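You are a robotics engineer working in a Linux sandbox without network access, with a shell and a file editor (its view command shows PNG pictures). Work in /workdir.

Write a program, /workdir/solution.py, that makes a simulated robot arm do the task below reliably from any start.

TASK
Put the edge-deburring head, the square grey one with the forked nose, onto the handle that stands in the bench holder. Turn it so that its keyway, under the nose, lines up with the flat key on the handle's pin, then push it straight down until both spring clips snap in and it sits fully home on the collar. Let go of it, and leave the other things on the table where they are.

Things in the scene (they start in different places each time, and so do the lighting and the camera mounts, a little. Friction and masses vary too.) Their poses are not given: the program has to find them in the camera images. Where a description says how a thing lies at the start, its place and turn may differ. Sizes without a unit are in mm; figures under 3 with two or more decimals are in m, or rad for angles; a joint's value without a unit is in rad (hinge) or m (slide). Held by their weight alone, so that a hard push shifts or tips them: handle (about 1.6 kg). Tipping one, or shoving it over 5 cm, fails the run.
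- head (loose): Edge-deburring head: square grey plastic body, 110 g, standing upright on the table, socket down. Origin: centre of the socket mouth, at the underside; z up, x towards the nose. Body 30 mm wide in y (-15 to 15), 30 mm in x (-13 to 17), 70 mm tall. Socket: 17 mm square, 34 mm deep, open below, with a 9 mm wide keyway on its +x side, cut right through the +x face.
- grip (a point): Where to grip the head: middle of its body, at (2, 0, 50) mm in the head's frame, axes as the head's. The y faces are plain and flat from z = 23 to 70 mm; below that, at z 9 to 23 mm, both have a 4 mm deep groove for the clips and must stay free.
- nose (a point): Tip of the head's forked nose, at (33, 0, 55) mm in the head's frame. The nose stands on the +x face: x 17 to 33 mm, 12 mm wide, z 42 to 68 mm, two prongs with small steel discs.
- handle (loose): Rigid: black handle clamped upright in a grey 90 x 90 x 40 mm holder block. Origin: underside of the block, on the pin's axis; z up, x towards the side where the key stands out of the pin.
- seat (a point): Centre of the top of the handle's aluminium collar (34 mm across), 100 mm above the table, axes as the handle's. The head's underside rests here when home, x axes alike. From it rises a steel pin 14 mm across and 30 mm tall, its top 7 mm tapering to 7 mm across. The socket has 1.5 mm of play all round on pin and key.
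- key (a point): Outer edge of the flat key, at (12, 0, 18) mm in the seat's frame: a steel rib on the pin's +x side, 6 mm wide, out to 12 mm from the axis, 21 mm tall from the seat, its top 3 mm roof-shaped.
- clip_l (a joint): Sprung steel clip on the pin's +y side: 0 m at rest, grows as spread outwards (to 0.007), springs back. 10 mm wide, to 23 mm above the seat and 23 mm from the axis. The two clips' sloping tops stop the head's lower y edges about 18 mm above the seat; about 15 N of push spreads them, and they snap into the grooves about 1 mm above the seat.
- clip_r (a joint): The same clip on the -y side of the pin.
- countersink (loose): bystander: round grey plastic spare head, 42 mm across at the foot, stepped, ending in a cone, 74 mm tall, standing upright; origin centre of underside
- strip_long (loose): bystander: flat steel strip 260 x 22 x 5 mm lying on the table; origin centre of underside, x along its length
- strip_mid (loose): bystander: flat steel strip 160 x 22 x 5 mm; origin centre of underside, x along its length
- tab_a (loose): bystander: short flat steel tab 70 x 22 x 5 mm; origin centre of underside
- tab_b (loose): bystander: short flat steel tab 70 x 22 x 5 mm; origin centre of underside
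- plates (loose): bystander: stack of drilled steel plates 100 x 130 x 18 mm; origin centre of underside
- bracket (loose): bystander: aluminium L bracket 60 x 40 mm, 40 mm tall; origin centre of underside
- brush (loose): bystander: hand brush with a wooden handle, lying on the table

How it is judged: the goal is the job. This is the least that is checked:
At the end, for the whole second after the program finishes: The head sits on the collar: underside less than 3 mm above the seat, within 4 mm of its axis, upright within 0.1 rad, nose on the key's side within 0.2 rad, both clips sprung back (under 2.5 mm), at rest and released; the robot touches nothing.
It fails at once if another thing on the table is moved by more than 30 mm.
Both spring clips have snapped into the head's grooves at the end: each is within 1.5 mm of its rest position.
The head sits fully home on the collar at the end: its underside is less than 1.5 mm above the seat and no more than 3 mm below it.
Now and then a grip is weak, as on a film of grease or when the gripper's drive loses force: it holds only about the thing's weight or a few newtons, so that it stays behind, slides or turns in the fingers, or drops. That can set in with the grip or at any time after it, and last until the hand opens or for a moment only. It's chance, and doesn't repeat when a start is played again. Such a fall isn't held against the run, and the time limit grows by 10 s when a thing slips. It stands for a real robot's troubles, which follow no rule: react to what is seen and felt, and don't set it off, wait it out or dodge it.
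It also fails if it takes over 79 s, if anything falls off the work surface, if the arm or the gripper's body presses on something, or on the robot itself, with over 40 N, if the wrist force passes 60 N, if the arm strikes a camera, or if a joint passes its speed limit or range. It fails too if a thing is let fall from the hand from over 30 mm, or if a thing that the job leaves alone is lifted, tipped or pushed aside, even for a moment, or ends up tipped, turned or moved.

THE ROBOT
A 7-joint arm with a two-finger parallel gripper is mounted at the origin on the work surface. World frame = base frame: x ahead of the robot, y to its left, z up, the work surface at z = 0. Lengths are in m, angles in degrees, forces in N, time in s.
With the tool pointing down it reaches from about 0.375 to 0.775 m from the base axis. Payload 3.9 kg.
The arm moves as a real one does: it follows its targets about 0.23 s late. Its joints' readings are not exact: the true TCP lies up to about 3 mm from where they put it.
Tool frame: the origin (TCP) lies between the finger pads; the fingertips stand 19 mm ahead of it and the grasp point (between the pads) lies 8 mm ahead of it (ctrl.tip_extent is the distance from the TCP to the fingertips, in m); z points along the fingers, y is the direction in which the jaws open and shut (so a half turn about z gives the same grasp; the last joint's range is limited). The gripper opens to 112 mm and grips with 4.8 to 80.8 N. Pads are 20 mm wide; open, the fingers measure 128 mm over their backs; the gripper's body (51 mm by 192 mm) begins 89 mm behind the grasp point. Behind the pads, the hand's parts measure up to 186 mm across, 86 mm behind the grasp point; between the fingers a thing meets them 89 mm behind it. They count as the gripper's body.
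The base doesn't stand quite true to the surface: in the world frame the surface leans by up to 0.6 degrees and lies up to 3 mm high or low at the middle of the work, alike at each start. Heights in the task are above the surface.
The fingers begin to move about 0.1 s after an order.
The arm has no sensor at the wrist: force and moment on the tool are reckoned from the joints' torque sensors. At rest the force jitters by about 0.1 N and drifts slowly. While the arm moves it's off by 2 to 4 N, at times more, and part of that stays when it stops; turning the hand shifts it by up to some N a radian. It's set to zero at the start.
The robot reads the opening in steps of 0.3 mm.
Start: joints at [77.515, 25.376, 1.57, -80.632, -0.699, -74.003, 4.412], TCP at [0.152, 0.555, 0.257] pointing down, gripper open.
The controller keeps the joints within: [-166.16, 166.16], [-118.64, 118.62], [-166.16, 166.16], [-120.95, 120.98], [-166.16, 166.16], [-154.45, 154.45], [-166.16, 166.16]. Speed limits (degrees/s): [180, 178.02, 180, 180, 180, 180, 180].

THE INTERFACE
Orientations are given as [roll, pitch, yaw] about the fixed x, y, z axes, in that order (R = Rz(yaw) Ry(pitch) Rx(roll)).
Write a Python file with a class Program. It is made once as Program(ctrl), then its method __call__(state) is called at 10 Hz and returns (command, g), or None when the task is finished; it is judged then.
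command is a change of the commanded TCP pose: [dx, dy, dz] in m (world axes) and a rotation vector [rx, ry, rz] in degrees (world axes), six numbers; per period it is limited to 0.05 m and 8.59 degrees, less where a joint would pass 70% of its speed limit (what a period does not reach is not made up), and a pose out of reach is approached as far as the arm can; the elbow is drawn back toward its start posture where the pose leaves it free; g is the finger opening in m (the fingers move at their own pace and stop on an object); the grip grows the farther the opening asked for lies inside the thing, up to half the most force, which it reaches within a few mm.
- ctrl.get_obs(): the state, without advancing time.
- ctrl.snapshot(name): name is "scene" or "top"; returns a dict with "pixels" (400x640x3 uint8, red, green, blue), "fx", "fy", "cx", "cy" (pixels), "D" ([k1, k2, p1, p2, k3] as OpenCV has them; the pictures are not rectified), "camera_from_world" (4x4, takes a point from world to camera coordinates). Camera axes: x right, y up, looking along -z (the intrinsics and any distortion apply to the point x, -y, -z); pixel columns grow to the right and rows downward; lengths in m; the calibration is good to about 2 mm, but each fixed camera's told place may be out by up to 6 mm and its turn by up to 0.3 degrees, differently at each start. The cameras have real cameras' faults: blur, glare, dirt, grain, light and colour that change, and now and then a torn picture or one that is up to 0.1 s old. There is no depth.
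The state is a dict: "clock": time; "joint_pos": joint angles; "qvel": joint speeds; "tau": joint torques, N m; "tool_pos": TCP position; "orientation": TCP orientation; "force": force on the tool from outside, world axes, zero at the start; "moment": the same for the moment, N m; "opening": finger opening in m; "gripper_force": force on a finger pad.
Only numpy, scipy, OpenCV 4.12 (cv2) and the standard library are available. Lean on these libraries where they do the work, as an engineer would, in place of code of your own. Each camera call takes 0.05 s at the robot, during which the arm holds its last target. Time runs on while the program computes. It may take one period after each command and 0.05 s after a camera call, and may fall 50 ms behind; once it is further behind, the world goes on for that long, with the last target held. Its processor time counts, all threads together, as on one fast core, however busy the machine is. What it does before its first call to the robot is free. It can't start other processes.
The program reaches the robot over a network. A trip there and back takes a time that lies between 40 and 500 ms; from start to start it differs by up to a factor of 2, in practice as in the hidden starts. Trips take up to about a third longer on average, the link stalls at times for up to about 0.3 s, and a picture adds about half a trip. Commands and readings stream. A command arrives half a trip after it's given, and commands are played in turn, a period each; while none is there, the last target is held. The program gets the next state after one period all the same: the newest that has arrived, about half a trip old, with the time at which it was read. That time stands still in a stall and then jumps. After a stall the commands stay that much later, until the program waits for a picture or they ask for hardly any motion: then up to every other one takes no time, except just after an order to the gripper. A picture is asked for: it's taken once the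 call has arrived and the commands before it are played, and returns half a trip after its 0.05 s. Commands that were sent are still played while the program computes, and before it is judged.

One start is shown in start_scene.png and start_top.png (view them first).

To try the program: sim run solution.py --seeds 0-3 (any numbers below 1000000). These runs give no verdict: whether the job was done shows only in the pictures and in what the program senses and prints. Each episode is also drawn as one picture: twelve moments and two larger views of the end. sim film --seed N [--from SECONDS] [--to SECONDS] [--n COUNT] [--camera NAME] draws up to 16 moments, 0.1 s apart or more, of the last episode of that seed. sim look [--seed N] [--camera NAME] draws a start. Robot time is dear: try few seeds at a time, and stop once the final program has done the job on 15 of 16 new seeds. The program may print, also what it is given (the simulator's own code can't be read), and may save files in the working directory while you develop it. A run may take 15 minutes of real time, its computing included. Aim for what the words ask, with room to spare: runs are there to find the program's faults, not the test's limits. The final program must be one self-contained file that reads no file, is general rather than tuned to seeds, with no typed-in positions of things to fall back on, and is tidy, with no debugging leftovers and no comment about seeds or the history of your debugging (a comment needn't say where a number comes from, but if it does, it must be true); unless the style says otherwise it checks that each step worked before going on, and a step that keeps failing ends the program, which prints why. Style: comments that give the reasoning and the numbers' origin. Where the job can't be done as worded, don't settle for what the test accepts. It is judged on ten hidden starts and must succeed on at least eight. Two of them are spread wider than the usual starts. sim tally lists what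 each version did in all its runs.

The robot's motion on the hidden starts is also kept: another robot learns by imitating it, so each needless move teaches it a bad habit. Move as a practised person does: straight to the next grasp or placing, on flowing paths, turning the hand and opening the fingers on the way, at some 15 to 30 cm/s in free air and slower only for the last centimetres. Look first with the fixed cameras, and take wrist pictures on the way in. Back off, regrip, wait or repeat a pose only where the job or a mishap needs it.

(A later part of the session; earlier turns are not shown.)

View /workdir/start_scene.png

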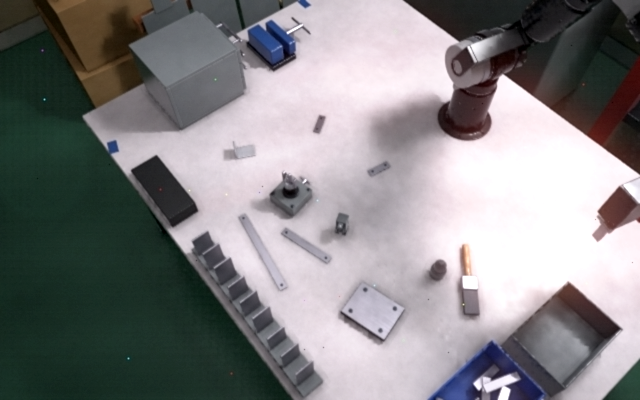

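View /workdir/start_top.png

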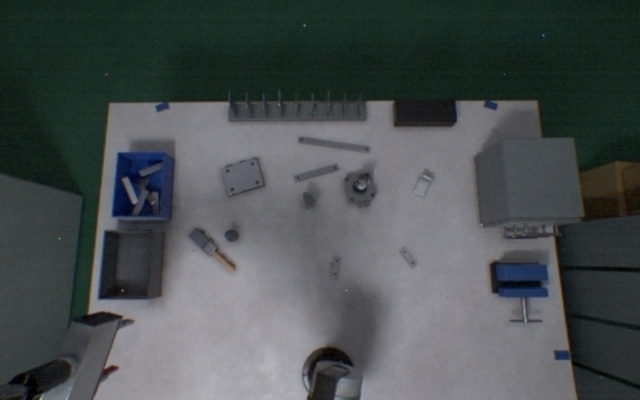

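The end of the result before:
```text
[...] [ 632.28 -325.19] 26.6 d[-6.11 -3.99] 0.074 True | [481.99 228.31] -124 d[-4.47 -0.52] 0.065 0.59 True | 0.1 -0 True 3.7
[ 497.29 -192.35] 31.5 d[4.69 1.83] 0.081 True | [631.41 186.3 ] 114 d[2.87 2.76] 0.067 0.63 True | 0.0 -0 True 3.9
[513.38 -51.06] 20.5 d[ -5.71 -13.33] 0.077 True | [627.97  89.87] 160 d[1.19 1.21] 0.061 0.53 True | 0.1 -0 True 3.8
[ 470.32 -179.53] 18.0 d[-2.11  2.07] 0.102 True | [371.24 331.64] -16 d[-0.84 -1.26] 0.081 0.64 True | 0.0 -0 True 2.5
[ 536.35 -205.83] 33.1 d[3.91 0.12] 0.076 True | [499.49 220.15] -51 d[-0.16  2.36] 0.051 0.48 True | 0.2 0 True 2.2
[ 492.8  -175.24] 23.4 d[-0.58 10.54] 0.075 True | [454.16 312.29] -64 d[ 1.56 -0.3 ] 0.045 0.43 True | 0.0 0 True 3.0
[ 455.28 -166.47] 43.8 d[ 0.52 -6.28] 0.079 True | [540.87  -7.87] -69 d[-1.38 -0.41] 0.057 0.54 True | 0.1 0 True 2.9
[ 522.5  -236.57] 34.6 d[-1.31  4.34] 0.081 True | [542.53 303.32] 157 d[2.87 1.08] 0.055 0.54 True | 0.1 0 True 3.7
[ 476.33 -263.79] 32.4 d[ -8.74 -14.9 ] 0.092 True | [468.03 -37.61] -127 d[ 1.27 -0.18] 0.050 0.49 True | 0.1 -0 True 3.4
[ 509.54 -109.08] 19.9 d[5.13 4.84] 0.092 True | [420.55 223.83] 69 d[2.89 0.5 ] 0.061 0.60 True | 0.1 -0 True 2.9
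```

```bash
cd /workdir && cat -n solution.py | sed -n 1,480p
```

```bash
cd /workdir && cat -n solution.py | sed -n '481,$p'; cat t18.py; cat dev_tail.py
```

```text
     1	"""Puts the edge-deburring head on the handle in the bench holder.
     2	
     3	The head is some 12 pixels wide and the cameras' told poses are off by up to a centimetre, yet
     4	the socket has 1.5 mm of play. So things are found by drawing solid models of them and fitting the
     5	drawings to the pictures, to a fraction of a pixel. The gripper is fitted in the same way just
     6	before the grasp and just before the insertion, which cancels the camera's error where it matters.
     7	The last 30 mm are done by feel.
     8	
     9	Lengths are in m (in mm inside the models) and angles in rad. Heights count from the table.
    10	"""
    11	import copy
    12	from types import SimpleNamespace
    13	
    14	import cv2
    15	import numpy as np
    16	from scipy import ndimage
    17	from scipy.spatial.transform import Rotation
    18	
    19	cv2.setNumThreads(1)  # processor time counts for all threads together
    20	
    21	MM = 1e-3
    22	UP = np.array([0.0, 0.0, 1.0])
    23	
    24	# From the task's description. TIP and KEY count from the seat.
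    25	SEAT, TIP, KEY = 100 * MM, 30 * MM, 21 * MM
    26	HEAD_WIDTH = 30 * MM
    27	GRASP_AHEAD = 8 * MM
    28	# 4 mm above the suggested grip: the gripper's body, 86 mm higher, then clears the pin by 10 mm
    29	# even where the head stands beside the holder.
    30	GRIP = np.array([2, 0, 54]) * MM
    31	
    32	SNAP = 12.5 * MM     # the head's height above the seat as the clips give way, from force traces
    33	PAST_CLIPS = 7 * MM  # a head seen lower than this is past that point, the camera's error allowed for
    34	CLEARANCE = 22 * MM  # of the open jaws, both sides together; small, to keep off the neighbours
    35	SQUEEZE = 12 * MM    # gives the full grip, and empty jaws shut far enough to tell that they are
    36	# Measured: the grip is 36 N per mm of squeeze, and the head slides at 2.2 times the grip. So this
    37	# holds 35 N: ample for the clips, and well short of the wrist's limit.
    38	LIGHT_SQUEEZE = 0.45 * MM
    39	HOVER = TIP + 35 * MM  # from here the scene camera sees the held head clear of the pin
    40	ATTEMPTS = 3
    41	
    42	
    43	class Failed(Exception):
    44	    """The job can't be finished."""
    45	
    46	
    47	class Lost(Exception):
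    48	    """The head is not where the plan has it and must be looked for again."""
    49	
    50	
    51	def table_height(p):
    52	    """The table in the robot's readings: a plane through fingertip touches, alike at each start."""
    53	    return 2.25 * MM - 0.0036 * (p[0] - 0.5) - 0.0014 * p[1]
    54	
    55	
    56	def rot_z(angle):
    57	    c, s = np.cos(angle), np.sin(angle)
    58	    return np.array([[c, -s, 0], [s, c, 0], [0, 0, 1.0]])
    59	
    60	
    61	def rot_y(angle):
    62	    c, s = np.cos(angle), np.sin(angle)
    63	    return np.array([[c, 0, s], [0, 1.0, 0], [-s, 0, c]])
    64	
    65	
    66	def wrap(angle):
    67	    return (angle + np.pi) % (2 * np.pi) - np.pi
    68	
    69	
    70	def bearing(v):
    71	    return np.arctan2(v[1], v[0])
    72	
    73	
    74	def grid(half, step):
    75	    a = np.arange(-half, half + step / 2, step)
    76	    x, y = np.meshgrid(a, a, indexing="ij")
    77	    return np.dstack([x, y, 0 * x])
    78	
    79	
    80	# ---------------------------------------------------------------------------------------------
    81	# Solid models. Sizes that the task doesn't give were measured in the cameras' pictures.
    82	# Each face has a label. Faces with the same label share one brightness, which is solved for in
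    83	# every fit, since the light changes; a label's first word gives a rough guess of it.
    84	
    85	TONES = dict(table=1.0, shadow=0.75, grey=0.5, dark=0.3, black=0.15, steel=0.6)
    86	LABELS = ["table", "shadow"]
    87	
    88	
    89	def rectangle(x0, x1, y0, y1):
    90	    return [(x0, y0), (x1, y0), (x1, y1), (x0, y1)]
    91	
    92	
    93	def circle(radius, x=0, y=0, n=16):
    94	    a = np.arange(n) * 2 * np.pi / n
    95	    return np.c_[x + radius * np.cos(a), y + radius * np.sin(a)]
    96	
    97	
    98	def prism(outline, z0, z1, top, sides, upper_outline=None):
    99	    """Faces of a convex prism; the labels in `sides` are shared out evenly round it."""
   100	    n = len(outline)
   101	    low, high = np.c_[outline, np.full(n, z0)], np.c_[upper_outline or outline, np.full(n, z1)]
   102	    faces = [(high, top), (low[::-1], top + " under")]
   103	    for i in range(n):
   104	        j = (i + 1) % n
   105	        faces.append((np.array([low[i], low[j], high[j], high[i]]), sides[i * len(sides) // n]))
   106	    return faces
   107	
   108	
   109	def box(x0, x1, y0, y1, z0, z1, top, sides=None):
   110	    return prism(rectangle(x0, x1, y0, y1), z0, z1, top, sides or [top])
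   111	
   112	
   113	def four_sides(label):
   114	    return [label + side for side in (" -y", " +x", " +y", " -x")]
   115	
   116	
   117	def cylinder(radius, z0, z1, top, shades=1):
   118	    return prism(circle(radius), z0, z1, top, [f"{top} side {i}" for i in range(shades)])
   119	
   120	
   121	def disc(radius, x, y, z, label):
   122	    return [(np.c_[circle(radius, x, y, 10), np.full(10, z)], label)]
   123	
   124	
   125	def stack(axis, *items):
   126	    """Parts, with the planes that separate them in between, in rising order along an axis."""
   127	    return items[0] if len(items) == 1 else (axis, items[1], items[0], stack(axis, *items[2:]))
   128	
   129	
   130	class Model:
   131	    """Faces in a tree of separating planes, which gives their far-to-near order for any eye."""
   132	
   133	    def __init__(self, tree, shadow_casters=()):
   134	        self.points, self.faces = [], []
   135	        self.tree = self._index(tree)
   136	        self.points = np.array(self.points) * MM
   137	        corners = np.array([self.points[first:first + 3] for first, _, _ in self.faces])
   138	        self.normals = np.cross(corners[:, 1] - corners[:, 0], corners[:, 2] - corners[:, 1])
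   139	        self.offsets = (self.normals * corners[:, 0]).sum(1)
   140	        self.casters = [np.unique(np.vstack([face[0] for face in part]), axis=0) * MM
   141	                        for part in shadow_casters]
   142	
   143	    def _index(self, node):
   144	        if isinstance(node, tuple):
   145	            axis, value, below, above = node
   146	            return "xyz".index(axis), value * MM, self._index(below), self._index(above)
   147	        first = len(self.faces)
   148	        for corners, label in node:
   149	            if label not in LABELS:
   150	                LABELS.append(label)
   151	            start = len(self.points)
   152	            self.faces.append((start, start + len(corners), LABELS.index(label)))
   153	            self.points.extend(corners)
   154	        return list(range(first, len(self.faces)))
   155	
   156	    def visible(self, eye):
   157	        facing = (self.normals @ eye > self.offsets).tolist()
   158	
   159	        def walk(node):
   160	            if isinstance(node, list):
   161	                return [self.faces[i] for i in node if facing[i]]
   162	            axis, value, below, above = node
   163	            far, near = (below, above) if eye[axis] > value else (above, below)
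   164	            return walk(far) + walk(near)
   165	        return walk(self.tree)
   166	
   167	
   168	def head_model():
   169	    def socket_walls(half, z0, z1, right="grey -y", left="grey +y"):
   170	        top, inner = "grey ledge", "dark socket"
   171	        back = box(-13, -8.5, -half, half, z0, z1, top, [right, inner, left, "grey -x"])
   172	        legs = (box(-8.5, 17, -half, -4.5, z0, z1, top, [right, "grey +x", inner, "grey -x"]),
   173	                box(-8.5, 17, 4.5, half, z0, z1, top, [inner, "grey +x", left, "grey -x"]))
   174	        return stack("x", back, -8.5, stack("y", legs[0], 0, legs[1]))
   175	
   176	    body = stack("z", socket_walls(15, 0, 9), 9,
   177	                 socket_walls(11, 9, 23, "dark groove", "dark groove"), 23,
   178	                 socket_walls(15, 23, 34), 34,
   179	                 box(-13, 17, -15, 15, 34, 70, "grey", four_sides("grey")))
   180	    prong = [(17, -6), (27, -6), (31.2, -4.2), (33, 0), (31.2, 4.2), (27, 6), (17, 6)]
   181	    lower = prism(prong, 42, 51, "grey prong", ["grey nose"])
   182	    upper = prism(prong, 60, 68, "grey", ["grey nose"]) + disc(3, 26.5, 0, 68, "steel disc")
   183	    return Model(stack("x", body, 17, stack("z", lower, 55, upper)),
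   184	                 [box(-13, 17, -15, 15, 0, 70, "grey"), lower + upper])
   185	
   186	
   187	def holder_model():
   188	    block = box(-44.5, 44.5, -44.5, 44.5, 0, 40, "grey block", four_sides("grey block"))
   189	    bolts = [f for x in (-36, 36) for y in (-36, 36) for f in disc(4.5, x, y, 45, "black bolt")]
   190	    ring, handle = cylinder(25, 40, 48, "black ring"), cylinder(17.5, 48, 81, "black handle")
   191	    collar = cylinder(17, 81, 100, "steel collar", 8)
   192	    pin = cylinder(7, 100, 123, "steel pin") + cylinder(4.5, 123, 129, "steel tip")
   193	    key = box(7, 12, -3, 3, 100, 120, "steel key")
   194	    clips = [box(-5, 5, y, y + 5, 84, 123, f"steel clip {y}") for y in (-20, 15)]
   195	    # The key itself is two pixels wide. The clamp's T-screw, on the opposite side, is what
   196	    # tells the block's four sides apart. Its shaft is drawn as strips, for the highlight on it.
   197	    bar = box(-66, -58, -21, 21, 19, 27, "steel bar")
   198	    shaft = [f for i, (y0, y1) in enumerate(((-7, -2), (2, 7), (-2, 2)))
   199	             for f in box(-66, -45, y0, y1, 21, 25 + i, f"steel screw {i}")]
   200	    top = stack("y", clips[0], -15, stack("x", pin, 7, key), 15, clips[1])
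   201	    column = stack("z", block + bolts + ring + handle + collar, 100, top)
   202	    return Model(stack("x", bar + shaft, -45, column), [block, handle + collar, pin, bar])
   203	
   204	
   205	def countersink_model():
   206	    steps = [prism(circle(r), z0, z1, "grey", four_sides("grey"))
   207	             for r, z0, z1 in ((21, 0, 28), (18.5, 28, 38), (15.5, 38, 56), (8, 56, 62))]
   208	    return Model(sum(steps, []), steps)
   209	
   210	
   211	def hand_model():
   212	    """The gripper's case and the wrist. Origin at the grasp point, z from there to the wrist."""
   213	    case = stack("z", box(-25, 25, -91.5, 91.5, 98, 101, "black plate"), 101,
   214	                 box(-25, 25, -91.5, 91.5, 101, 198, "steel case", four_sides("steel case")))
   215	    caps = [box(-25, 25, y, y + 4.5, 98, 198, "black cap", ["dark end", "black cap"] * 2)
   216	            for y in (-96, 91.5)]
   217	    wrist = cylinder(26, 198, 218, "steel flange", 4) + cylinder(24.5, 218, 288, "black wrist")
   218	    return Model(stack("z", stack("y", caps[0], -91.5, case, 91.5, caps[1]), 198, wrist))
   219	
   220	
   221	def finger_model():
   222	    """The finger on the +y side. Origin on the pad's face, level with the grasp point."""
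   223	    blade = prism(rectangle(-10, 10, 3, 7.5), -11, 77, "steel finger",
   224	                  ["steel inner", "steel edge", "steel back", "steel edge"],
   225	                  rectangle(-16.5, 16.5, 3, 12))
   226	    pad = box(-10.5, 10.5, 0, 3, -11, 42, "dark pad")
   227	    slide = box(-17.5, 17.5, 3, 36, 77, 100, "dark slide")
   228	    return Model(stack("z", stack("y", pad, 3, blade), 77, slide))
   229	
   230	
   231	class Rest:
   232	    """A way for a thing to rest on the table, which leaves its spot and its yaw open."""
   233	
   234	    def __init__(self, model, reach, tilt=None):
   235	        self.model, self.reach = model, reach  # reach: the radius of a sphere round the thing
   236	        self.tilt = np.eye(3) if tilt is None else tilt
   237	        points = model.points @ self.tilt.T
   238	        low, high = points.min(0), points.max(0)
   239	        self.origin = np.zeros(3) if tilt is None else -np.r_[(low + high)[:2] / 2, low[2]]
   240	        self.middle = min((high[2] - low[2]) / 2, 45 * MM) * UP
   241	
   242	    def figure(self, spot, yaw):
   243	        """A figure is a list of (model, position, rotation), in the order of painting."""
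   244	        return [(self.model, spot + rot_z(yaw) @ self.origin, rot_z(yaw) @ self.tilt)]
   245	
   246	
   247	HEAD, HAND, FINGER = head_model(), hand_model(), finger_model()
   248	HOLDER, COUNTERSINK = Rest(holder_model(), 0.1), Rest(countersink_model(), 0.052)
   249	UPRIGHT = Rest(HEAD, 0.052)
   250	# On its back; on its nose and lower front edge, which leans it by atan(16 / 42); on either side.
   251	TOPPLED = [Rest(HEAD, 0.052, Rotation.from_euler(axis, angle, degrees=True).as_matrix())
   252	           for axis, angle in (("y", -90), ("y", 69), ("x", 90), ("x", -90))]
   253	NOMINAL_TONES = np.array([TONES[label.split()[0]] for label in LABELS], np.float32)
   254	
   255	
   256	def hand_figure(view, position, R, opening, head=()):
   257	    near = 1 if (view.eye - position) @ R[:, 1] > 0 else -1
   258	    far_finger, near_finger = [(FINGER, position + side * R[:, 1] * opening / 2, R * (side, side, 1))
   259	                               for side in (-near, near)]
   260	    return [far_finger, *head, near_finger, (HAND, position, R)]
   261	
   262	
   263	# ---------------------------------------------------------------------------------------------
   264	# Fitting drawings to pictures
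   265	
   266	class View:
   267	    """One camera's picture as `tone`: brightness relative to the bare table's.
   268	
   269	    Given `earlier`, a view from the same camera, what that one showed is the backdrop against
   270	    which figures are drawn, so that bystanders behind the hand don't disturb a fit.
   271	    """
   272	
   273	    def __init__(self, shots, earlier=None):
   274	        shot = shots[0]
   275	        grey = np.median([s["pixels"].mean(axis=2, dtype=np.float32) for s in shots], axis=0)
   276	        to_camera = np.diag([1.0, -1.0, -1.0]) @ shot["camera_from_world"][:3]
   277	        self.R, self.t = to_camera[:, :3], to_camera[:, 3]
   278	        self.eye = -self.R.T @ self.t
   279	        self.focal = np.array([shot["fx"], shot["fy"]])
   280	        self.centre = np.array([shot["cx"], shot["cy"]])
   281	        self.radial = np.asarray(shot["D"])[[0, 1, 4]]  # both lenses' p1 and p2 are zero
   282	        if earlier is None:
   283	            # A closing wider than the holder (about 45 pixels) wipes the things off the table.
   284	            bare = cv2.morphologyEx(cv2.GaussianBlur(grey, (0, 0), 1.5), cv2.MORPH_CLOSE,
   285	                                    np.ones((55, 55), np.uint8))
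   286	            self.table = np.maximum(cv2.blur(bare, (25, 25)), 2.0)
   287	            self.shift, self.backdrop = np.zeros(2), np.ones_like(grey)
   288	        else:
   289	            lit = earlier.tone > 0.8
   290	            self.table = earlier.table * np.median(grey[lit] / (earlier.table * earlier.tone)[lit])
   291	            self.shift, self.backdrop = earlier.shift, earlier.tone
   292	        self.tone = grey / self.table
   293	
   294	    def project(self, points):
   295	        # Written out because cv2.projectPoints also works out Jacobians, too slow for the fits.
   296	        c = points @ self.R.T + self.t
   297	        xy = c[..., :2] / c[..., 2:]
   298	        r2 = (xy ** 2).sum(-1, keepdims=True)
   299	        k1, k2, k3 = self.radial
   300	        return xy * (1 + r2 * (k1 + r2 * (k2 + r2 * k3))) * self.focal + self.centre + self.shift
   301	
   302	    def without_backdrop(self, divide=False):
   303	        """This view with a plain table as backdrop; `divide` leaves only what has changed."""
   304	        view = copy.copy(self)
   305	        view.backdrop = np.ones_like(self.tone)
   306	        if divide:  # the 0.1 keeps the noise down where both are nearly black
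   307	            view.tone = np.minimum((self.tone + 0.1) / (self.backdrop + 0.1), 1.1)
   308	        return view
   309	
   310	    def erase(self, figure, light):
   311	        """Paints a figure and its shadow over with the table round about."""
   312	        patch = Patch(self, figure[0][1], 0.11, 1)
   313	        mask = cv2.dilate((patch.paint(figure, light) > 0).astype(np.uint8), np.ones((5, 5)))
   314	        columns, rows = patch.pixels[mask > 0].astype(int).T
   315	        inside = (rows >= 0) & (rows < self.tone.shape[0]) & (columns >= 0) & (columns < self.tone.shape[1])
   316	        self.tone[rows[inside], columns[inside]] = np.percentile(patch.raw[mask == 0], 60)
   317	
   318	
   319	def detail(image):
   320	    """Keeps edges and damps what varies slowly: soft shadows, glare, flicker bands."""
   321	    return image - 0.8 * cv2.blur(image, (9, 9))
   322	
   323	
   324	class Patch:
   325	    """A square piece of a view round a point in the world, to compare drawings with."""
   326	
   327	    BLUR = 0.8    # pixels, about what the pictures show
   328	    RIDGE = 0.03  # holds the tone of a barely visible face near its nominal one
   329	
   330	    def __init__(self, view, centre, reach, fine=4):
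   331	        self.view, self.centre, self.fine = view, centre, fine  # fine: samples per pixel's side
   332	        half = int(reach * view.focal[0] / np.linalg.norm(centre - view.eye)) + 3
   333	        self.n = n = 2 * half + 1
   334	        self.corner = np.round(view.project(centre)) - half
   335	        self.pixels = (np.dstack(np.mgrid[:n, :n][::-1]) + self.corner).astype(np.float32)
   336	        self.raw, self.backdrop = [
   337	            cv2.remap(image, self.pixels, None, cv2.INTER_NEAREST, borderMode=cv2.BORDER_REPLICATE)
   338	            for image in (view.tone, view.backdrop)]
   339	        self.seen = detail(self.raw).ravel()
   340	        cell = np.arange(n * fine) // fine
   341	        self.cell = (cell[:, None] * n + cell).ravel()
   342	        # Rival figures are scored with these same weights, which fade out towards the rim.
   343	        radius = np.hypot(*np.mgrid[-1:1:n * 1j, -1:1:n * 1j]).ravel()
   344	        self.focus = np.clip(2.4 * (1.05 - radius), 0.03, 1).astype(np.float32)
   345	        self.contrast = np.cov(self.seen, aweights=self.focus) + 1e-5
   346	
   347	    def paint(self, figure, light):
   348	        """The figure's labels. `light` is a shadow's offset on the table per unit of height."""
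   349	        labels = np.zeros((self.n * self.fine,) * 2, np.uint8)
   350	
   351	        def raster(points):
   352	            at = (self.view.project(points) - self.corner + 0.5) * self.fine - 0.5
   353	            return np.round(at * 16).astype(np.int32)
   354	        for model, position, R in figure if light is not None else ():
   355	            for caster in model.casters:
   356	                p = caster @ R.T + position
   357	                shadow = cv2.convexHull(raster(p + p[:, 2:] * (light[0], light[1], -1)))
   358	                cv2.fillConvexPoly(labels, shadow, 1, shift=4)
   359	        for model, position, R in figure:
   360	            corners = raster(model.points @ R.T + position)
   361	            for first, end, label in model.visible(R.T @ (self.view.eye - position)):
   362	                cv2.fillConvexPoly(labels, corners[first:end], label, shift=4)
   363	        return labels
   364	
   365	    def shade(self, labels, tones):
   366	        table = np.zeros(256, np.float32)
   367	        table[:len(tones)] = tones
   368	        image = cv2.resize(cv2.LUT(labels, table), (self.n, self.n), interpolation=cv2.INTER_AREA)
   369	        return cv2.GaussianBlur(image, (0, 0), self.BLUR)
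   370	
   371	    def layers(self, figure, light):
   372	        """The labels in sight, and for each the share of every pixel that it covers."""
   373	        labels = self.paint(figure, light).ravel()
   374	        present = np.bincount(labels, minlength=len(LABELS)) > 0
   375	        present[:2] = True
   376	        k = present.sum()
   377	        cover = np.bincount(self.cell * k + (present.cumsum() - 1)[labels], minlength=self.n ** 2 * k)
   378	        cover = cover.reshape(self.n, self.n, k).astype(np.float32) / self.fine ** 2
   379	        cover = cv2.GaussianBlur(cover, (0, 0), self.BLUR)
   380	        cover[..., :2] *= self.backdrop[..., None]
   381	        return np.flatnonzero(present), cover
   382	
   383	    def solve(self, figure, light=None):
   384	        """Finds the faces' tones; returns the misfit, roughly the contrast's unexplained share.
   385	
   386	        Pixels that fit badly (glints, neighbours, the arm in front) lose weight, as by Cauchy.
   387	        """
   388	        used, cover = self.layers(figure, light)
   389	        near = np.clip(8 * cv2.GaussianBlur(cover[..., 2:].sum(2), (0, 0), 3), 0.1, 1).ravel()
   390	        self.basis = detail(cover).reshape(-1, len(used))
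   391	        self.tones, self.weight = NOMINAL_TONES.copy(), near
   392	        for _ in range(3):
   393	            self.tones[used] = self.regress(self.seen, NOMINAL_TONES[used])
   394	            self.error = self.seen - self.basis @ self.tones[used]
   395	            self.noise = max(np.sqrt(np.average(self.error ** 2, weights=self.weight)), 0.008)
   396	            self.weight = near / (1 + (self.error / (2.5 * self.noise)) ** 2)
   397	        return 0.15 * np.average(np.log1p(self.error ** 2 / (0.15 * self.contrast)), weights=self.focus)
   398	
   399	    def regress(self, images, prior=0):
   400	        weighted = self.basis.T * self.weight
   401	        return np.linalg.solve(weighted @ self.basis + self.RIDGE * np.eye(len(weighted)),
   402	                               weighted @ images + self.RIDGE * prior)
   403	
   404	    def draw(self, figure, light):
   405	        """The figure in the tones last solved for."""
   406	        labels = self.paint(figure, light)
   407	        ground, solid = self.tones[:2], np.r_[0, 0, self.tones[2:]]
   408	        return detail(self.shade(labels, ground) * self.backdrop + self.shade(labels, solid)).ravel()
   409	
   410	    def pixel_steps(self, offsets):
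   411	        steps = self.view.project(self.centre + offsets) - self.view.project(self.centre)
   412	        return steps.astype(np.float32)
   413	
   414	    def scanner(self, offsets):
   415	        """A function that gives, for a figure, the contrast left unexplained at every offset."""
   416	        at = self.pixels.reshape(1, -1, 2) + self.pixel_steps(offsets).reshape(-1, 1, 2)
   417	        seen = cv2.remap(detail(self.view.tone), at, None, cv2.INTER_CUBIC, borderMode=cv2.BORDER_REPLICATE)
   418	        seen -= np.average(seen, 1, self.focus)[:, None]
   419	        energy = (seen ** 2 @ self.focus).mean() + 1e-6
   420	
   421	        def scan(figure, light=None):
   422	            used, cover = self.layers(figure, light)
   423	            basis = detail(cover).reshape(-1, len(used))
   424	            basis -= np.average(basis, 0, self.focus)
   425	            # Any multiple of the nominal contrast is free; departing from its pattern costs.
   426	            pattern = (NOMINAL_TONES[used] - 1) / np.linalg.norm(NOMINAL_TONES[used] - 1)
   427	            ridge = 0.501 * np.eye(len(used)) - 0.5 * np.outer(pattern, pattern)
   428	            weighted = basis.T * self.focus
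   429	            b = weighted @ seen.T
   430	            explained = (b * np.linalg.solve(weighted @ basis + ridge, b)).sum(0) * (pattern @ b > 0)
   431	            return (1 - explained / energy).reshape(offsets.shape[:2])
   432	        return scan
   433	
   434	    def correlate(self, figures, offsets):
   435	        """Normalised correlation with the figures' mean, in nominal tones, at every offset."""
   436	        n, steps = self.n, self.pixel_steps(offsets)
   437	        template = np.mean([self.shade(self.paint(f, None), NOMINAL_TONES) for f in figures], axis=0)
   438	        template -= template.mean()
   439	        margin = int(np.abs(steps).max()) + 2
   440	        size, middle = (n + 2 * margin,) * 2, tuple(self.corner + n // 2)
   441	        image = cv2.getRectSubPix(self.view.tone, size, middle)
   442	        covariance = cv2.matchTemplate(image, template, cv2.TM_CCORR) / n ** 2
   443	        variance = cv2.blur(image ** 2, (n, n)) - cv2.blur(image, (n, n)) ** 2
   444	        variance = np.maximum(variance[n // 2:-(n // 2), n // 2:-(n // 2)], 0)
   445	        # The added variance keeps the table's faint mottling from scoring.
   446	        score = covariance / template.std() / np.sqrt(variance + 0.05 ** 2)
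   447	        return cv2.remap(score, steps + margin, None, cv2.INTER_LINEAR)
   448	
   449	
   450	def fit(patches, place, start, steps, prior, sigma, rounds=6):
   451	    """Gauss-Newton fit of x, where place(x, i) is the figure and the light for patch i.
   452	
   453	    The tones and the weights are solved anew in each round, which scipy's solvers don't allow
   454	    for. `steps` are finite differences of about a third of a pixel. Returns x and the misfit.
   455	    """
   456	    x, steps = np.array(start, float), np.array(steps, float)
   457	    stiffness = (steps / sigma) ** 2
   458	    for _ in range(rounds):
   459	        H, g = np.diag(stiffness), stiffness * (prior - x) / steps
   460	        for i, patch in enumerate(patches):
   461	            patch.solve(*place(x, i))
   462	            J = np.array([patch.draw(*place(x + d, i)) - patch.draw(*place(x - d, i))
   463	                          for d in np.diag(steps)]).T / 2
   464	            J -= patch.basis @ patch.regress(J)  # what a change of tones would do just as well
   465	            # The blur makes about 8 pixels (4 pi BLUR^2) count as one reading.
   466	            weighted = J.T * patch.weight / patch.noise ** 2 / 8
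   467	            H += weighted @ J
   468	            g += weighted @ patch.error
   469	        step = np.linalg.solve(H, g)
   470	        x += np.clip(1.3 * step, -3, 3) * steps  # reweighted steps fall short, hence the 1.3
   471	        if np.abs(step).max() < 0.1:
   472	            break
   473	    return x, np.mean([patch.solve(*place(x, i)) for i, patch in enumerate(patches)])
   474	
   475	
   476	# ---------------------------------------------------------------------------------------------
   477	# Finding things on the table. `views` is always the scene camera's, then the top camera's.
   478	# `slack` is how far either may be off about a spot.
   479	
   480	SLACK = 3 * MM  # what is left of that once the views agree on the holder
```

```text
   481	
   482	
   483	def likely_spots(views, rest, count, slack):
   484	    """The best matches, whatever their yaw, in and a little beyond the arm's reach."""
   485	    tile, step = 0.15, 3 * MM  # the perspective hardly changes within a tile
   486	    offsets = grid(tile / 2, step)[:-1, :-1]
   487	    xs, ys = np.arange(0.3, 0.8, tile), np.arange(-0.45, 0.5, tile)
   488	
   489	    def correlate(view, spot):
   490	        figures = [rest.figure(spot, yaw) for yaw in np.arange(5) * 0.4 * np.pi]
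   491	        return Patch(view, spot + rest.middle, 0.9 * rest.reach, 2).correlate(figures, offsets)
   492	    score = 0
   493	    for view in views:
   494	        s = np.block([[correlate(view, np.array([x, y, 0])) for y in ys] for x in xs])
   495	        score = score + ndimage.maximum_filter(s, 2 * round(slack / step) + 1) + 0.1 * s
   496	    peaks = np.argwhere(score == ndimage.maximum_filter(score, 15))
   497	    peaks = peaks[np.argsort(-score[tuple(peaks.T)])[:count]]
   498	    return [np.r_[peak * step + (xs[0], ys[0]) - tile / 2, 0] for peak in peaks]
   499	
   500	
   501	def placer(views, rest, spot, radius, slack):
   502	    """A function that, for a yaw and a light, gives the least cost near `spot` and each view's spot."""
   503	    step = 2 * MM
   504	    offsets = grid(radius, step)
   505	    scans = [Patch(view, spot + rest.middle, rest.reach, 2).scanner(offsets) for view in views]
   506	
   507	    def place(yaw, light):
   508	        costs = [scan(rest.figure(spot, yaw), light) for scan in scans]
   509	        total = sum(ndimage.minimum_filter(c, 2 * round(slack / step) + 1) for c in costs)
   510	        best = np.unravel_index(total.argmin(), total.shape)
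   511	        near = np.abs(offsets - offsets[best]).max(2) <= slack + step / 2
   512	        return total[best], [spot + offsets[near][c[near].argmin()] for c in costs]
   513	    return place
   514	
   515	
   516	def likely_yaws(place, light, turns):
   517	    """The cost's dips over a full turn, best first, as (cost, each view's spot, yaw)."""
   518	    found = [(*place(yaw, light), yaw) for yaw in np.arange(turns) * 2 * np.pi / turns]
   519	    dips = [f for i, f in enumerate(found) if f[0] <= min(found[i - 1][0], found[(i + 1) % turns][0])]
   520	    return sorted(dips, key=lambda f: f[0])
   521	
   522	
   523	def patches_at(views, rest, spots):
   524	    return [Patch(view, spot + rest.middle, rest.reach) for view, spot in zip(views, spots)]
   525	
   526	
   527	class Sighting:
   528	    """A thing fitted in both views: one yaw, one shadow, and a spot in each view."""
   529	
   530	    def __init__(self, patches, rest, yaw, spots, light, light_sigma, slack):
   531	        def spot(x, i):
   532	            return np.r_[x[:2] + (0.5 - i) * x[3:5], 0]
   533	        start = np.r_[np.mean(spots, axis=0)[:2], yaw, (spots[0] - spots[1])[:2], light]
   534	        x, self.misfit = fit(patches, lambda x, i: (rest.figure(spot(x, i), x[2]), x[5:]), start,
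   535	                             steps=[MM, MM, 0.04, 2 * MM, 2 * MM, 0.04, 0.04],
   536	                             prior=start * (1, 1, 1, 0, 0, 1, 1),
   537	                             sigma=[0.02, 0.02, 1, slack, slack, light_sigma, light_sigma], rounds=5)
   538	        self.rest, self.spots, self.yaw, self.light = rest, [spot(x, 0), spot(x, 1)], wrap(x[2]), x[5:]
   539	        self.position = np.r_[x[:2], 0]
   540	
   541	
   542	def standing(spot, yaw):
   543	    """In place of a Sighting, for a head that the hand has just stood up."""
   544	    return SimpleNamespace(rest=UPRIGHT, position=spot, spots=[spot, spot], yaw=yaw)
   545	
   546	
   547	def find_holder(views):
   548	    """The holder, and whether it is sure. Shifts both views so that they agree on its spot."""
   549	    place = placer(views, HOLDER, likely_spots(views, HOLDER, 1, 6 * MM)[0], 22 * MM, 12 * MM)
   550	    yaw = likely_yaws(place, None, 36)[0][2]
   551	    # A shadow can be as dark as the block and pass for part of it, so light and spot are searched
   552	    # together, and the best other light, from a different side, is tried as well.
   553	    lights = sorted(((*place(yaw, light), light) for light in np.vstack([circle(0.4, n=8), circle(0.8)])),
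   554	                    key=lambda found: found[0])
   555	    other = next(found for found in lights if found[2] @ lights[0][2] <= 0)
   556	    patches = patches_at(views, HOLDER, lights[0][1])
   557	    first = min((Sighting(patches, HOLDER, yaw, spots, light, 0.5, 0.03) for cost, spots, light
   558	                 in (lights[0], other) if cost < lights[0][0] + 0.1), key=lambda s: s.misfit)
   559	    quarters = sorted((sum(p.solve(HOLDER.figure(s, yaw), first.light) for p, s in zip(patches, first.spots)), yaw)
   560	                      for yaw in first.yaw + np.arange(4) * np.pi / 2)
   561	    holder = Sighting(patches, HOLDER, quarters[0][1], first.spots, first.light, 0.5, 0.03)
   562	    for view, spot in zip(views, holder.spots):
   563	        view.shift = view.project(spot + HOLDER.middle) - view.project(holder.position + HOLDER.middle)
   564	    # Good fits leave a misfit of 0.07 to 0.12, and the wrong sides fit at least 5 % worse.
   565	    return holder, holder.misfit < 0.16 and quarters[1][0] > 1.04 * quarters[0][0]
   566	
   567	
   568	def head_guesses(views, holder, rests, count, slack):
   569	    """For each likely spot and way of resting, best first: (likely yaws, rest, light)."""
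   570	    guesses = []
   571	    for spot in likely_spots(views, rests[-1], count, slack):
   572	        if np.linalg.norm(spot - holder.position) > 0.055:
   573	            # The shadows fan out as from a lamp some 2 m up.
   574	            light = holder.light + (spot - holder.position)[:2] / 2.0
   575	            guesses += [(likely_yaws(placer(views, rest, spot, 11 * MM + slack, slack), light, 24), rest, light)
   576	                        for rest in rests]
   577	    return sorted(guesses, key=lambda guess: guess[0][0][0])
   578	
   579	
   580	def best_sighting(patches, dips, rest, light, slack):
   581	    """Fits the likely yaws, but for those far behind the best, and keeps the best fit."""
   582	    return min((Sighting(patches, rest, yaw, spots, light, 0.1, slack)
   583	                for cost, spots, yaw in dips if cost < dips[0][0] + 0.3), key=lambda s: s.misfit)
   584	
   585	
   586	def find_head(views, holder, slack):
   587	    """The upright head, its look-alike the countersink, and whether the head is sure."""
   588	    pairs = []
   589	    for dips, _, light in head_guesses(views, holder, [UPRIGHT], 8, slack)[:3]:
   590	        patches = patches_at(views, UPRIGHT, dips[0][1])
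   591	        head = best_sighting(patches, dips[:3], UPRIGHT, light, slack)
   592	        pairs.append((head, Sighting(patches, COUNTERSINK, 0, head.spots, light, 0.1, slack)))
   593	    head, rival = min(pairs, key=lambda p: p[0].misfit ** 2 / p[1].misfit)
   594	    countersink = min((p[1] for p in pairs if p[0] is not head), key=lambda s: s.misfit)
   595	    # On the true head the head's model leaves about two thirds of the countersink's misfit.
   596	    return head, countersink, head.misfit < min(0.87 * rival.misfit, 0.15)
   597	
   598	
   599	def find_fallen_head(views, holder):
   600	    """The head, resting in any way, as the one new thing on the table; None if there is none."""
   601	    views = [view.without_backdrop(divide=True) for view in views]
   602	    guesses = head_guesses(views, holder, [UPRIGHT] + TOPPLED, 3, SLACK)
   603	    if not guesses:
   604	        return None
   605	    spots = guesses[0][0][0][1]
   606	    patches = patches_at(views, UPRIGHT, spots)
   607	    head = min((best_sighting(patches, dips[:2], rest, light, SLACK) for dips, rest, light in guesses[:5]
   608	                if np.linalg.norm(dips[0][1][0] - spots[0]) < 0.03), key=lambda s: s.misfit)
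   609	    return head if head.misfit < 0.16 else None
   610	
   611	
   612	# ---------------------------------------------------------------------------------------------
   613	# Measuring near the hand, with the scene camera alone: the arm blocks the top camera's view.
   614	
   615	def camera_bias(view, position, R, opening):
   616	    """Where the camera sees the hand, less where the robot reads it; and the fit's misfit."""
   617	    offsets = grid(18 * MM, 3 * MM)
   618	    rough = Patch(view, position + 0.12 * R[:, 2], 0.12, 2)
   619	    start = offsets.reshape(-1, 3)[rough.scanner(offsets)(hand_figure(view, position, R, opening)).argmin()]
   620	    x, misfit = fit([Patch(view, rough.centre + start, 0.115)],
   621	                    lambda x, _: (hand_figure(view, position + np.r_[x, 0], R, opening), None),
   622	                    start[:2], steps=[MM, MM], prior=start[:2], sigma=0.02)
   623	    return np.r_[x, 0], misfit
   624	
   625	
   626	def head_in_hand(view, position, R, grip):
   627	    """How the held head has moved about the grasp point: its shift in the hand, and its pitch.
   628	
   629	    From one camera a slide downwards looks much like a shift towards the camera. The grasp is
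   630	    good to about a millimetre, so a slide is believed only if it is large and fits clearly better.
   631	    """
   632	    def place(x, _):
   633	        turn = rot_y(x[3])
   634	        head = (HEAD, position + R @ (x[:3] - turn @ grip), R @ turn)
   635	        return hand_figure(view, position, R, HEAD_WIDTH, [head]), None
   636	    patch = Patch(view, position - 0.03 * R[:, 2], 0.06)
   637	    steps, rest = [MM, MM, MM, 0.03], np.zeros(4)
   638	    firm, firm_misfit = fit([patch], place, rest, steps, rest, [0.6 * MM, 0.6 * MM, 0.2 * MM, 0.002])
   639	    starts = [np.array([0, 0, -slide, pitch]) for slide in np.arange(-6, 25, 6) * MM
   640	              for pitch in (-0.5, -0.25, 0, 0.25, 0.5)]
   641	    start = min(starts, key=lambda x: patch.solve(*place(x, 0)))
   642	    loose, loose_misfit = fit([patch], place, start, steps, rest, [0.5 * MM, 0.5 * MM, 0.02, 0.15], 8)
   643	    # Heads that had not moved were fitted with a pitch of 0.05 +- 0.02 and a slide of 2 +- 3 mm.
   644	    loose[3] -= 0.05
   645	    slipped = loose_misfit < 0.87 * firm_misfit and (abs(loose[2]) > 7 * MM or abs(loose[3]) > 0.1)
   646	    x = loose if slipped else firm
   647	    return x[:3], x[3]
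   648	
   649	
   650	def holder_spot(view, holder):
   651	    """The holder's spot measured afresh, in case it was nudged."""
   652	    patch = Patch(view.without_backdrop(), holder.position + HOLDER.middle, HOLDER.reach)
   653	    x, _ = fit([patch], lambda x, _: (HOLDER.figure(np.r_[x, 0], holder.yaw), holder.light),
   654	               holder.position[:2], steps=[MM, MM], prior=holder.position[:2], sigma=0.02)
   655	    return np.r_[x, 0]
   656	
   657	
   658	def height_on_pin(view, holder, position, R, opening):
   659	    """The head's height above the seat, to about 3 mm; None if it isn't on the pin."""
   660	    patch = Patch(view, holder.position + (SEAT + 45 * MM) * UP, 0.05)
   661	
   662	    def misfit(head):
   663	        return patch.solve(hand_figure(view, position, R, opening, head))
   664	    least, height = min((misfit(UPRIGHT.figure(holder.position + (SEAT + h) * UP, holder.yaw)), h)
   665	                        for h in np.arange(-4, 24, 2) * MM)
   666	    # A head known to be home was fitted 0 to 4 mm too low.
   667	    return height + 2 * MM if least < 0.85 * misfit([]) else None
   668	
   669	
   670	# ---------------------------------------------------------------------------------------------
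   671	# Motion. A pose is (x, y, z, yaw, tilt): the grasp point, and the hand turned about the vertical
   672	# and then leant about the jaws' axis.
   673	
   674	SIDEWAYS, VERTICAL = np.array([1, 1, 0, 1, 1]), np.array([0, 0, 1, 0, 0])
   675	CRUISE = 0.21  # the grasp point's least height for crossing the table: far above the pin
   676	MAX_TWIST = np.radians(155)  # the last joint's range, less a margin
   677	
   678	
   679	def hand_axes(pose):
   680	    return rot_z(pose[3]) @ rot_y(pose[4])
   681	
   682	
   683	def tcp_position(pose):
   684	    return pose[:3] + table_height(pose) * UP + GRASP_AHEAD * hand_axes(pose)[:, 2]
   685	
   686	
   687	def read_hand(state):
   688	    """The grasp point and the hand's axes (z towards the wrist) as the robot reads them."""
   689	    R = Rotation.from_euler("xyz", state["orientation"], degrees=True).as_matrix() * (1, -1, -1)
   690	    p = state["tool_pos"] - GRASP_AHEAD * R[:, 2]
   691	    return p - table_height(p) * UP, R
   692	
   693	
   694	def twist(yaw, place):
   695	    """The last joint's angle, but for its sign, for a hand at this yaw over this place."""
   696	    return wrap(yaw - bearing(place))
   697	
   698	
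   699	def travel_time(move):
   700	    """Some 25 cm/s; and an eased turn peaks at 1.5 times its mean rate, with 86 deg/s allowed."""
   701	    return max(0.5 + np.linalg.norm(move[:2]) / 0.25, 1.5 * np.linalg.norm(move[3:]) / np.radians(80))
   702	
   703	
   704	def ease(t):
   705	    t = np.clip(t, 0, 1)
   706	    return t * t * (3 - 2 * t)
   707	
   708	
   709	class Program:
   710	    """The job is one generator, which yields a command per period."""
   711	
   712	    def __init__(self, ctrl):
   713	        self.ctrl = ctrl
   714	        self.steps = self.job()
   715	
   716	    def __call__(self, state):
   717	        self.state = state
   718	        try:
   719	            return next(self.steps, None)
   720	        except Failed as why:
   721	            print("Giving up:", why)
   722	            return None
   723	
   724	    def job(self):
   725	        self.pose = np.r_[read_hand(self.state)[0], np.radians(self.state["orientation"][2]), 0]
   726	        self.parked, self.opening, self.bias = self.pose, self.state["opening"], None
   727	        head = self.survey()
   728	        for _ in range(ATTEMPTS + 1):
   729	            try:
   730	                seated = False
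   731	                if head is not None:  # None: it has dropped onto the pin
   732	                    if head.rest is not UPRIGHT:
   733	                        head = yield from self.stand_up(head)
   734	                    yield from self.pick(head)
   735	                    yield from self.carry()
   736	                    seated = yield from self.mount()
   737	                head = yield from self.finish(seated)
   738	                if head is None:
   739	                    print("The head is home.")
   740	                    return
   741	            except Lost as why:
   742	                print("Mishap:", why)
   743	                head = yield from self.search()
   744	        raise Failed("the head keeps slipping or getting lost")
   745	
   746	    # ----- moving
   747	
   748	    def command(self, pose):
   749	        shift = tcp_position(pose) - tcp_position(self.pose)
< truncated lines 270-454 >
...34	                return seated
   935	            print(f"Mishap: the head stops {height / MM:.0f} mm above the seat")
   936	            self.opening = HEAD_WIDTH - SQUEEZE
   937	            yield from self.glide(((HOVER - height) * VERTICAL, 0, 0.8), holding=True)
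   938	        raise Failed("the head doesn't go over the pin and its key")
   939	
   940	    def push(self, home_z, snapped=False):
   941	        """Pushes down by feel; returns whether it ended on the seat, and at what height.
   942	
   943	        Heights count from where the seat is expected. Measured on this arm: an order shows in the
   944	        readings after 0.6 s, and a blocked hand's force grows by up to 80 N a second. Watching
   945	        the force is too slow to stay under 60 N, so the grip is eased to act as a slip clutch.
   946	        """
   947	        zero = self.state["force"]  # turning the hand has shifted the zero by up to 12 N
   948	        seat, peak, clips_at, seated = 0.0, 0.0, -np.inf, False
   949	        moved_at, moved_to = self.state["clock"], np.inf
   950	        for _ in range(120):
   951	            self.check_grip()
   952	            position = read_hand(self.state)[0]
   953	            height = position[2] - home_z
   954	            if height > TIP + 8 * MM:
   955	                zero = (zero + self.state["force"]) / 2
   956	            else:  # by the time this order arrives, the head is over the pin and can't fall off
   957	                self.opening = HEAD_WIDTH - LIGHT_SQUEEZE
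   958	            force = self.state["force"] - zero
   959	            if height < moved_to - 0.15 * MM:
   960	                moved_at, moved_to = self.state["clock"], height
   961	            stalled = self.state["clock"] - moved_at
   962	
   963	            # The clips peak at 12 to 20 N, SNAP above the seat, which tells where the seat is if
   964	            # the head has slipped. Past them it slides with 3 N, so a stall at 8 N is the seat.
   965	            if not snapped and force[2] > 8 and height < TIP - 6 * MM:
   966	                peak, clips_at, seat = max(peak, force[2]), height, max(height - SNAP, 0)
   967	            elif not snapped and height < clips_at - 2 * MM and force[2] < peak / 2:
   968	                snapped, seat = True, clips_at - SNAP
   969	            if snapped:
   970	                limit = 8 if stalled > 0.15 else 14
   971	            else:  # nothing should bear at the pin's tip
   972	                limit = 12 if height > TIP - 4 * MM else 28
   973	            if force[2] > limit:
   974	                seated = height < (seat if snapped else 0) + 4 * MM
   975	                break
   976	            # A weak grip lets the head slide up through the fingers, and a fresh one is needed.
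   977	            # At 14 mm below home the fingertips are still 6 mm above the clips.
   978	            if height < (-14 * MM if snapped else -2 * MM):
   979	                break
   980	
   981	            # Steadily to just below the seat, and from there on creeping, a little ahead of the
   982	            # readings. In some postures the joints' friction takes the push: a stall adds lead.
   983	            floor = min(seat - 1.3 * MM, height - (2.5 + 1.5 * max(stalled - 0.6, 0)) * MM)
   984	            pose = self.pose.copy()
   985	            target = pose[2] - home_z
   986	            speed = np.interp(target, [seat, seat + 4 * MM], [0.6 * MM, 1.2 * MM])  # per period
   987	            pose[2] -= np.clip(target - max(floor, -16 * MM), 0, speed)
   988	            # Give way sideways, as some 6 N at the pin would tip the holder. Up to 2.5 N may be
   989	            # the sensing's own error; the gain is a quarter of the arm's 1/8 mm per N, for the delay.
   990	            side = np.linalg.norm(force[:2])
   991	            if side > 2.5:
   992	                pose[:2] += force[:2] / side * min(0.03 * (side - 2.5), 0.3) * MM
   993	            yield self.command(pose)
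   994	        yield self.command(np.r_[position, self.pose[3:]])  # takes the push off
   995	        return seated, height
   996	
   997	    def finish(self, seated):
   998	        """Lets go and checks. A head not both felt and seen to be home gets a fresh grip.
   999	
  1000	        Returns None once it is home, or else the head as put back on the table for that grip.
  1001	        """
  1002	        for attempt in range(ATTEMPTS + 1):
  1003	            if self.opening < HEAD_WIDTH:
  1004	                if not seated:
  1005	                    view, position, R = yield from self.look()
  1006	                    height = height_on_pin(view, self.holder, position, R, HEAD_WIDTH)
  1007	                    if height is None or height > PAST_CLIPS:
  1008	                        # Let go on top of the clips, the head tips off the pin.
  1009	                        print("Mishap: the grip is too weak to get the head past the clips")
  1010	                        return (yield from self.put_back(position[2] - SEAT - (height or SNAP)))
  1011	                yield from self.release()
  1012	            view, position, R = yield from self.look()
  1013	            height = height_on_pin(view, self.holder, position, R, self.state["opening"])
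  1014	            if height is None:
  1015	                raise Lost("the head is not on the pin")
  1016	            if seated and height < PAST_CLIPS:
  1017	                return None
  1018	            if attempt < ATTEMPTS:
  1019	                print("Mishap: the head is on the pin, but not known to be home")
  1020	                home = self.holder.position - self.bias + SEAT * UP + rot_z(self.holder.yaw) @ GRIP
  1021	                move = np.r_[home + height * UP, self.mount_yaw, 0] - self.pose
  1022	                yield from self.glide((move * SIDEWAYS, 0, 0.6), (move * VERTICAL, 0.1, 0.9))
  1023	                yield from self.close_on(HEAD_WIDTH, rise=0)
  1024	                seated, _ = yield from self.push(home[2], snapped=height < PAST_CLIPS)
  1025	        raise Failed("the head can't be pushed home")
  1026	
  1027	    def put_back(self, grip_height):
  1028	        """Lifts the head off the pin and stands it on the nearest clear spot."""
  1029	        offset = rot_z(self.holder.yaw) @ np.r_[GRIP[:2], grip_height]
  1030	        spots = [spot for spot in self.clear_spots(self.holder.position)
  1031	                 if self.has_room(np.r_[spot + offset, self.pose[3:]], HEAD_WIDTH + CLEARANCE)
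  1032	                 and np.linalg.norm(spot - self.holder.position) > 0.12]
  1033	        if not spots:
  1034	            raise Failed("there is no clear spot to stand the head on")
  1035	        self.opening = HEAD_WIDTH - SQUEEZE
  1036	        yield from self.glide((0.04 * VERTICAL, 0, 0.6), holding=True)
  1037	        yield from self.travel(np.r_[spots[0] - self.bias + offset + 0.025 * UP, self.pose[3:]], holding=True)
  1038	        self.opening = HEAD_WIDTH - LIGHT_SQUEEZE  # it may hang lower by now, and land early
  1039	        yield from self.glide((-0.026 * VERTICAL, 0, 0.7))
  1040	        yield from self.hold(3)
  1041	        yield from self.release()
  1042	        return standing(spots[0], self.holder.yaw)
  1043	
  1044	    # ----- a head that has fallen over
  1045	
  1046	    def has_room(self, pose, opening):
  1047	        """Whether the hand can come in along its axis to this pose, past the two tall things."""
  1048	        posts = ((self.holder, 0.055, 0.045), (self.holder, 0.024, SEAT + TIP),  # radius, height
  1049	                 (self.countersink, 0.021, 0.03), (self.countersink, 0.017, 0.056),
  1050	                 (self.countersink, 0.008, 0.074))
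  1051	        points = np.vstack([np.c_[circle(radius, *thing.position[:2]), np.full(16, z)]
  1052	                            for thing, radius, top in posts for z in np.linspace(0.02, top, 6)])
  1053	        x, y, z = ((points - pose[:3]) @ hand_axes(pose)).T
  1054	        # The hand's parts, with a margin of 4 mm at the tapering fingers and 8 mm at the body.
  1055	        body = (abs(x) < 0.033) & (abs(y) < 0.104) & (z > 0.078)
  1056	        fingers = (abs(x) < 0.015 + 0.07 * z) & (abs(y) < opening / 2 + 0.012 + 0.05 * z) & (z > -0.015)
  1057	        # The wrist joint is about 0.33 m up the hand's axis, and must stay within the arm's reach.
  1058	        wrist = np.linalg.norm((pose[:3] + 0.33 * hand_axes(pose)[:, 2])[:2])
  1059	        return not (body | fingers).any() and 0.36 < wrist < 0.775
  1060	
  1061	    def clear_spots(self, near):
  1062	        """Spots of bare table in the middle of the arm's reach, nearest first."""
  1063	        spots = (grid(0.2, 0.02) + (0.52, 0.05, 0)).reshape(-1, 3)
  1064	        spots = spots[np.abs(np.linalg.norm(spots, axis=1) - 0.53) < 0.09]
  1065	        bare = np.ones(len(spots), bool)
  1066	        for view in self.views:
  1067	            at = view.project(spots[:, None] + grid(0.036, 0.004).reshape(-1, 3)).astype(np.float32)
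  1068	            tones = cv2.remap(cv2.GaussianBlur(view.tone, (0, 0), 1), at, None, cv2.INTER_LINEAR)
  1069	            bare &= np.ptp(tones, axis=1) < 0.15
  1070	        return sorted(spots[bare], key=lambda spot: np.linalg.norm(spot - near))
  1071	
  1072	    def stand_up(self, head):
  1073	        """Grasps a lying head with the hand leant one way, and stands it up leant the other way."""
  1074	        (_, origin, R), = head.rest.figure(head.spots[0], head.yaw)
  1075	        heading, lean = bearing(R[:, 2]), np.arccos(R[2, 2])
  1076	        # On its side the head offers its back and its nose's tip, 46 mm apart, in place of its flats.
  1077	        on_side = abs(R[2, 1]) > 0.5
  1078	        point, width = (np.array([10, 0, 55]) * MM, 46 * MM) if on_side else (GRIP, HEAD_WIDTH)
  1079	        seen_at = origin + R @ point
  1080	        seen_at[2] = max(seen_at[2], 21 * MM)  # the lowest fingertip then clears a 5 mm strip
  1081	        point = R.T @ (seen_at - origin)
  1082	        sign = 1 if abs(twist(heading, seen_at)) < np.pi / 2 else -1  # -1: the hand's x points back
  1083	        yaw = bearing(seen_at) + twist(heading + (sign < 0) * np.pi, seen_at)
  1084	        tilts = [tilt for tilt in lean - np.radians([55, 65, 45, 75, 35])
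  1085	                 if self.has_room(np.r_[seen_at, yaw, sign * tilt], width + CLEARANCE)]
  1086	        if not tilts:
  1087	            raise Failed("the head lies where the hand can't get at it")
  1088	
  1089	        # It is set down with the hand leant across the arm's plane, where the wrist is most free.
  1090	        options = []
  1091	        for spot in self.clear_spots(seen_at):
  1092	            for turn in (np.pi / 2, -np.pi / 2):
  1093	                R_down = rot_z(bearing(spot) + turn - yaw) @ rot_z(heading) @ rot_y(-lean) @ rot_z(-heading) @ R
  1094	                goal = np.r_[spot + R_down @ point, bearing(spot) + turn, sign * (tilts[0] - lean)]
  1095	                if self.has_room(goal, width + CLEARANCE):
  1096	                    options.append((travel_time(goal - np.r_[seen_at, yaw, sign * tilts[0]]), spot, goal, R_down))
  1097	        if not options:
  1098	            raise Failed("there is no clear spot to stand the head on")
  1099	        _, spot, goal, R_down = min(options, key=lambda option: option[0])
  1100	
  1101	        yield from self.grasp(seen_at, yaw, sign * tilts[0], width)
  1102	        # Let go 3 mm up: that covers the error of this grasp, and is too little to topple it.
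  1103	        yield from self.travel(goal - np.r_[self.bias, 0, 0] + 3 * MM * VERTICAL, holding=True)
  1104	        yield from self.hold(5)
  1105	        yield from self.release()
  1106	        return standing(spot, bearing(R_down[:, 0]))
from util import *
from solution import *
import time,sys,os
from multiprocessing import Pool
def sets():
    out={}
    for d in load(): out[round(d['top'][0]['camera_from_world'][0,3],7)]=(d['scene'][0],d['top'][0])
    for f in sorted(glob.glob('data/s_*')):
        sh=pickle.load(open(f,'rb'))[1];out[round(sh[1][1]['camera_from_world'][0,3],7)]=(sh[0][1],sh[1][1])
    return list(out.values())
def one(p):
    t=time.process_time();V=[View([q]) for q in p];H,a=find_holder(V);h,c,b=find_head(V,H,SLACK);t=time.process_time()-t
    h2,_,b2=find_head(V,H,3*SLACK)
    rv=Sighting(patches_at(V,UPRIGHT,h.spots),COUNTERSINK,0,h.spots,h.light,.1,SLACK).misfit
    return f"{H.position[:2]*1e3} {np.degrees(H.yaw):.1f} d{(H.spots[0]-H.spots[1])[:2]*1e3} {H.misfit:.3f} {a} | {h.position[:2]*1e3} {np.degrees(h.yaw):.0f} d{(h.spots[0]-h.spots[1])[:2]*1e3} {h.misfit:.3f} {h.misfit/rv:.2f} {b} | {np.linalg.norm(h.position-h2.position)*1e3:.1f} {np.degrees(wrap(h.yaw-h2.yaw)):.0f} {b2} {t:.1f}"
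if __name__=='__main__':
    for r in Pool(4).map(one,sets()): print(r)


import pickle as _pk, time as _tm, builtins as _b
np.set_printoptions(suppress=True, precision=2, linewidth=200)
_P = [None]
def print(*a): _b.print('%.1f' % _P[0].state['clock'], *a)
def _fmt(r):
    if isinstance(r, Sighting): return f"<{r.position[:2]*1e3} yaw {np.degrees(r.yaw):.1f} d {(r.spots[0]-r.spots[1])[:2]*1e3} m {r.misfit:.3f} rest {([UPRIGHT,HOLDER,COUNTERSINK]+TOPPLED).index(r.rest)}>"
    if isinstance(r, tuple): return ' '.join(map(_fmt, r))
    if isinstance(r, np.ndarray): return str(r * 1e3)
    if isinstance(r, float): return '%.3f' % r
    return str(r)
def _spy(n):
    f = globals()[n]
    def g(*a):
        r = f(*a); print(n, _fmt(r)); return r
    globals()[n] = g
for _n in 'find_holder find_head find_fallen_head camera_bias head_in_hand height_on_pin'.split(): _spy(_n)
_Base = Program
class _Ctrl:
    def __init__(s, c, shots): s.c, s.shots, s.tip_extent = c, shots, c.tip_extent
    def get_obs(s): return s.c.get_obs()
    def snapshot(s, n):
        p = s.c.snapshot(n); s.shots.append((n, p, s.c.get_obs())); return p
class Program(_Base):
    def __init__(s, ctrl):
        s._shots, s._log, s.tag, s._homes = [], [], '', []; _P[0] = s
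        s._name = 'data/s_%d.pkl' % (_tm.time() * 1e6)
        super().__init__(_Ctrl(ctrl, s._shots))
    def push(s, z, *a, **k):
        s.tag = 'push'; s._homes.append(np.r_[s.pose[:2], z]); f0 = s.state['force']; t = s.state['clock']
        r = yield from super().push(z, *a, **k)
        s.tag = ''
        print('push', r[0], (read_hand(s.state)[0] - s._homes[-1]) * 1e3, s.state['force'] - f0, 'took %.1f' % (s.state['clock'] - t))
        return r
    def __call__(s, st):
        r = super().__call__(st)
        s._log.append((st, s.pose.copy(), s.tag, s.opening, len(s._homes)))
        if r is None:
            weak = [round(l[0]['clock'], 1) for l in s._log if 0.028 < l[0]['opening'] < .0305 and l[3] < .02 and l[0]['gripper_force'] < 30]
            print(s._name, 'weak', weak[:1], weak[-1:], len(weak))
            _pk.dump((s._log, s._shots, dict(homes=s._homes, grip=getattr(s,'grip',0), flip=getattr(s,'flip',0))), open(s._name, 'wb'))
        return r
```

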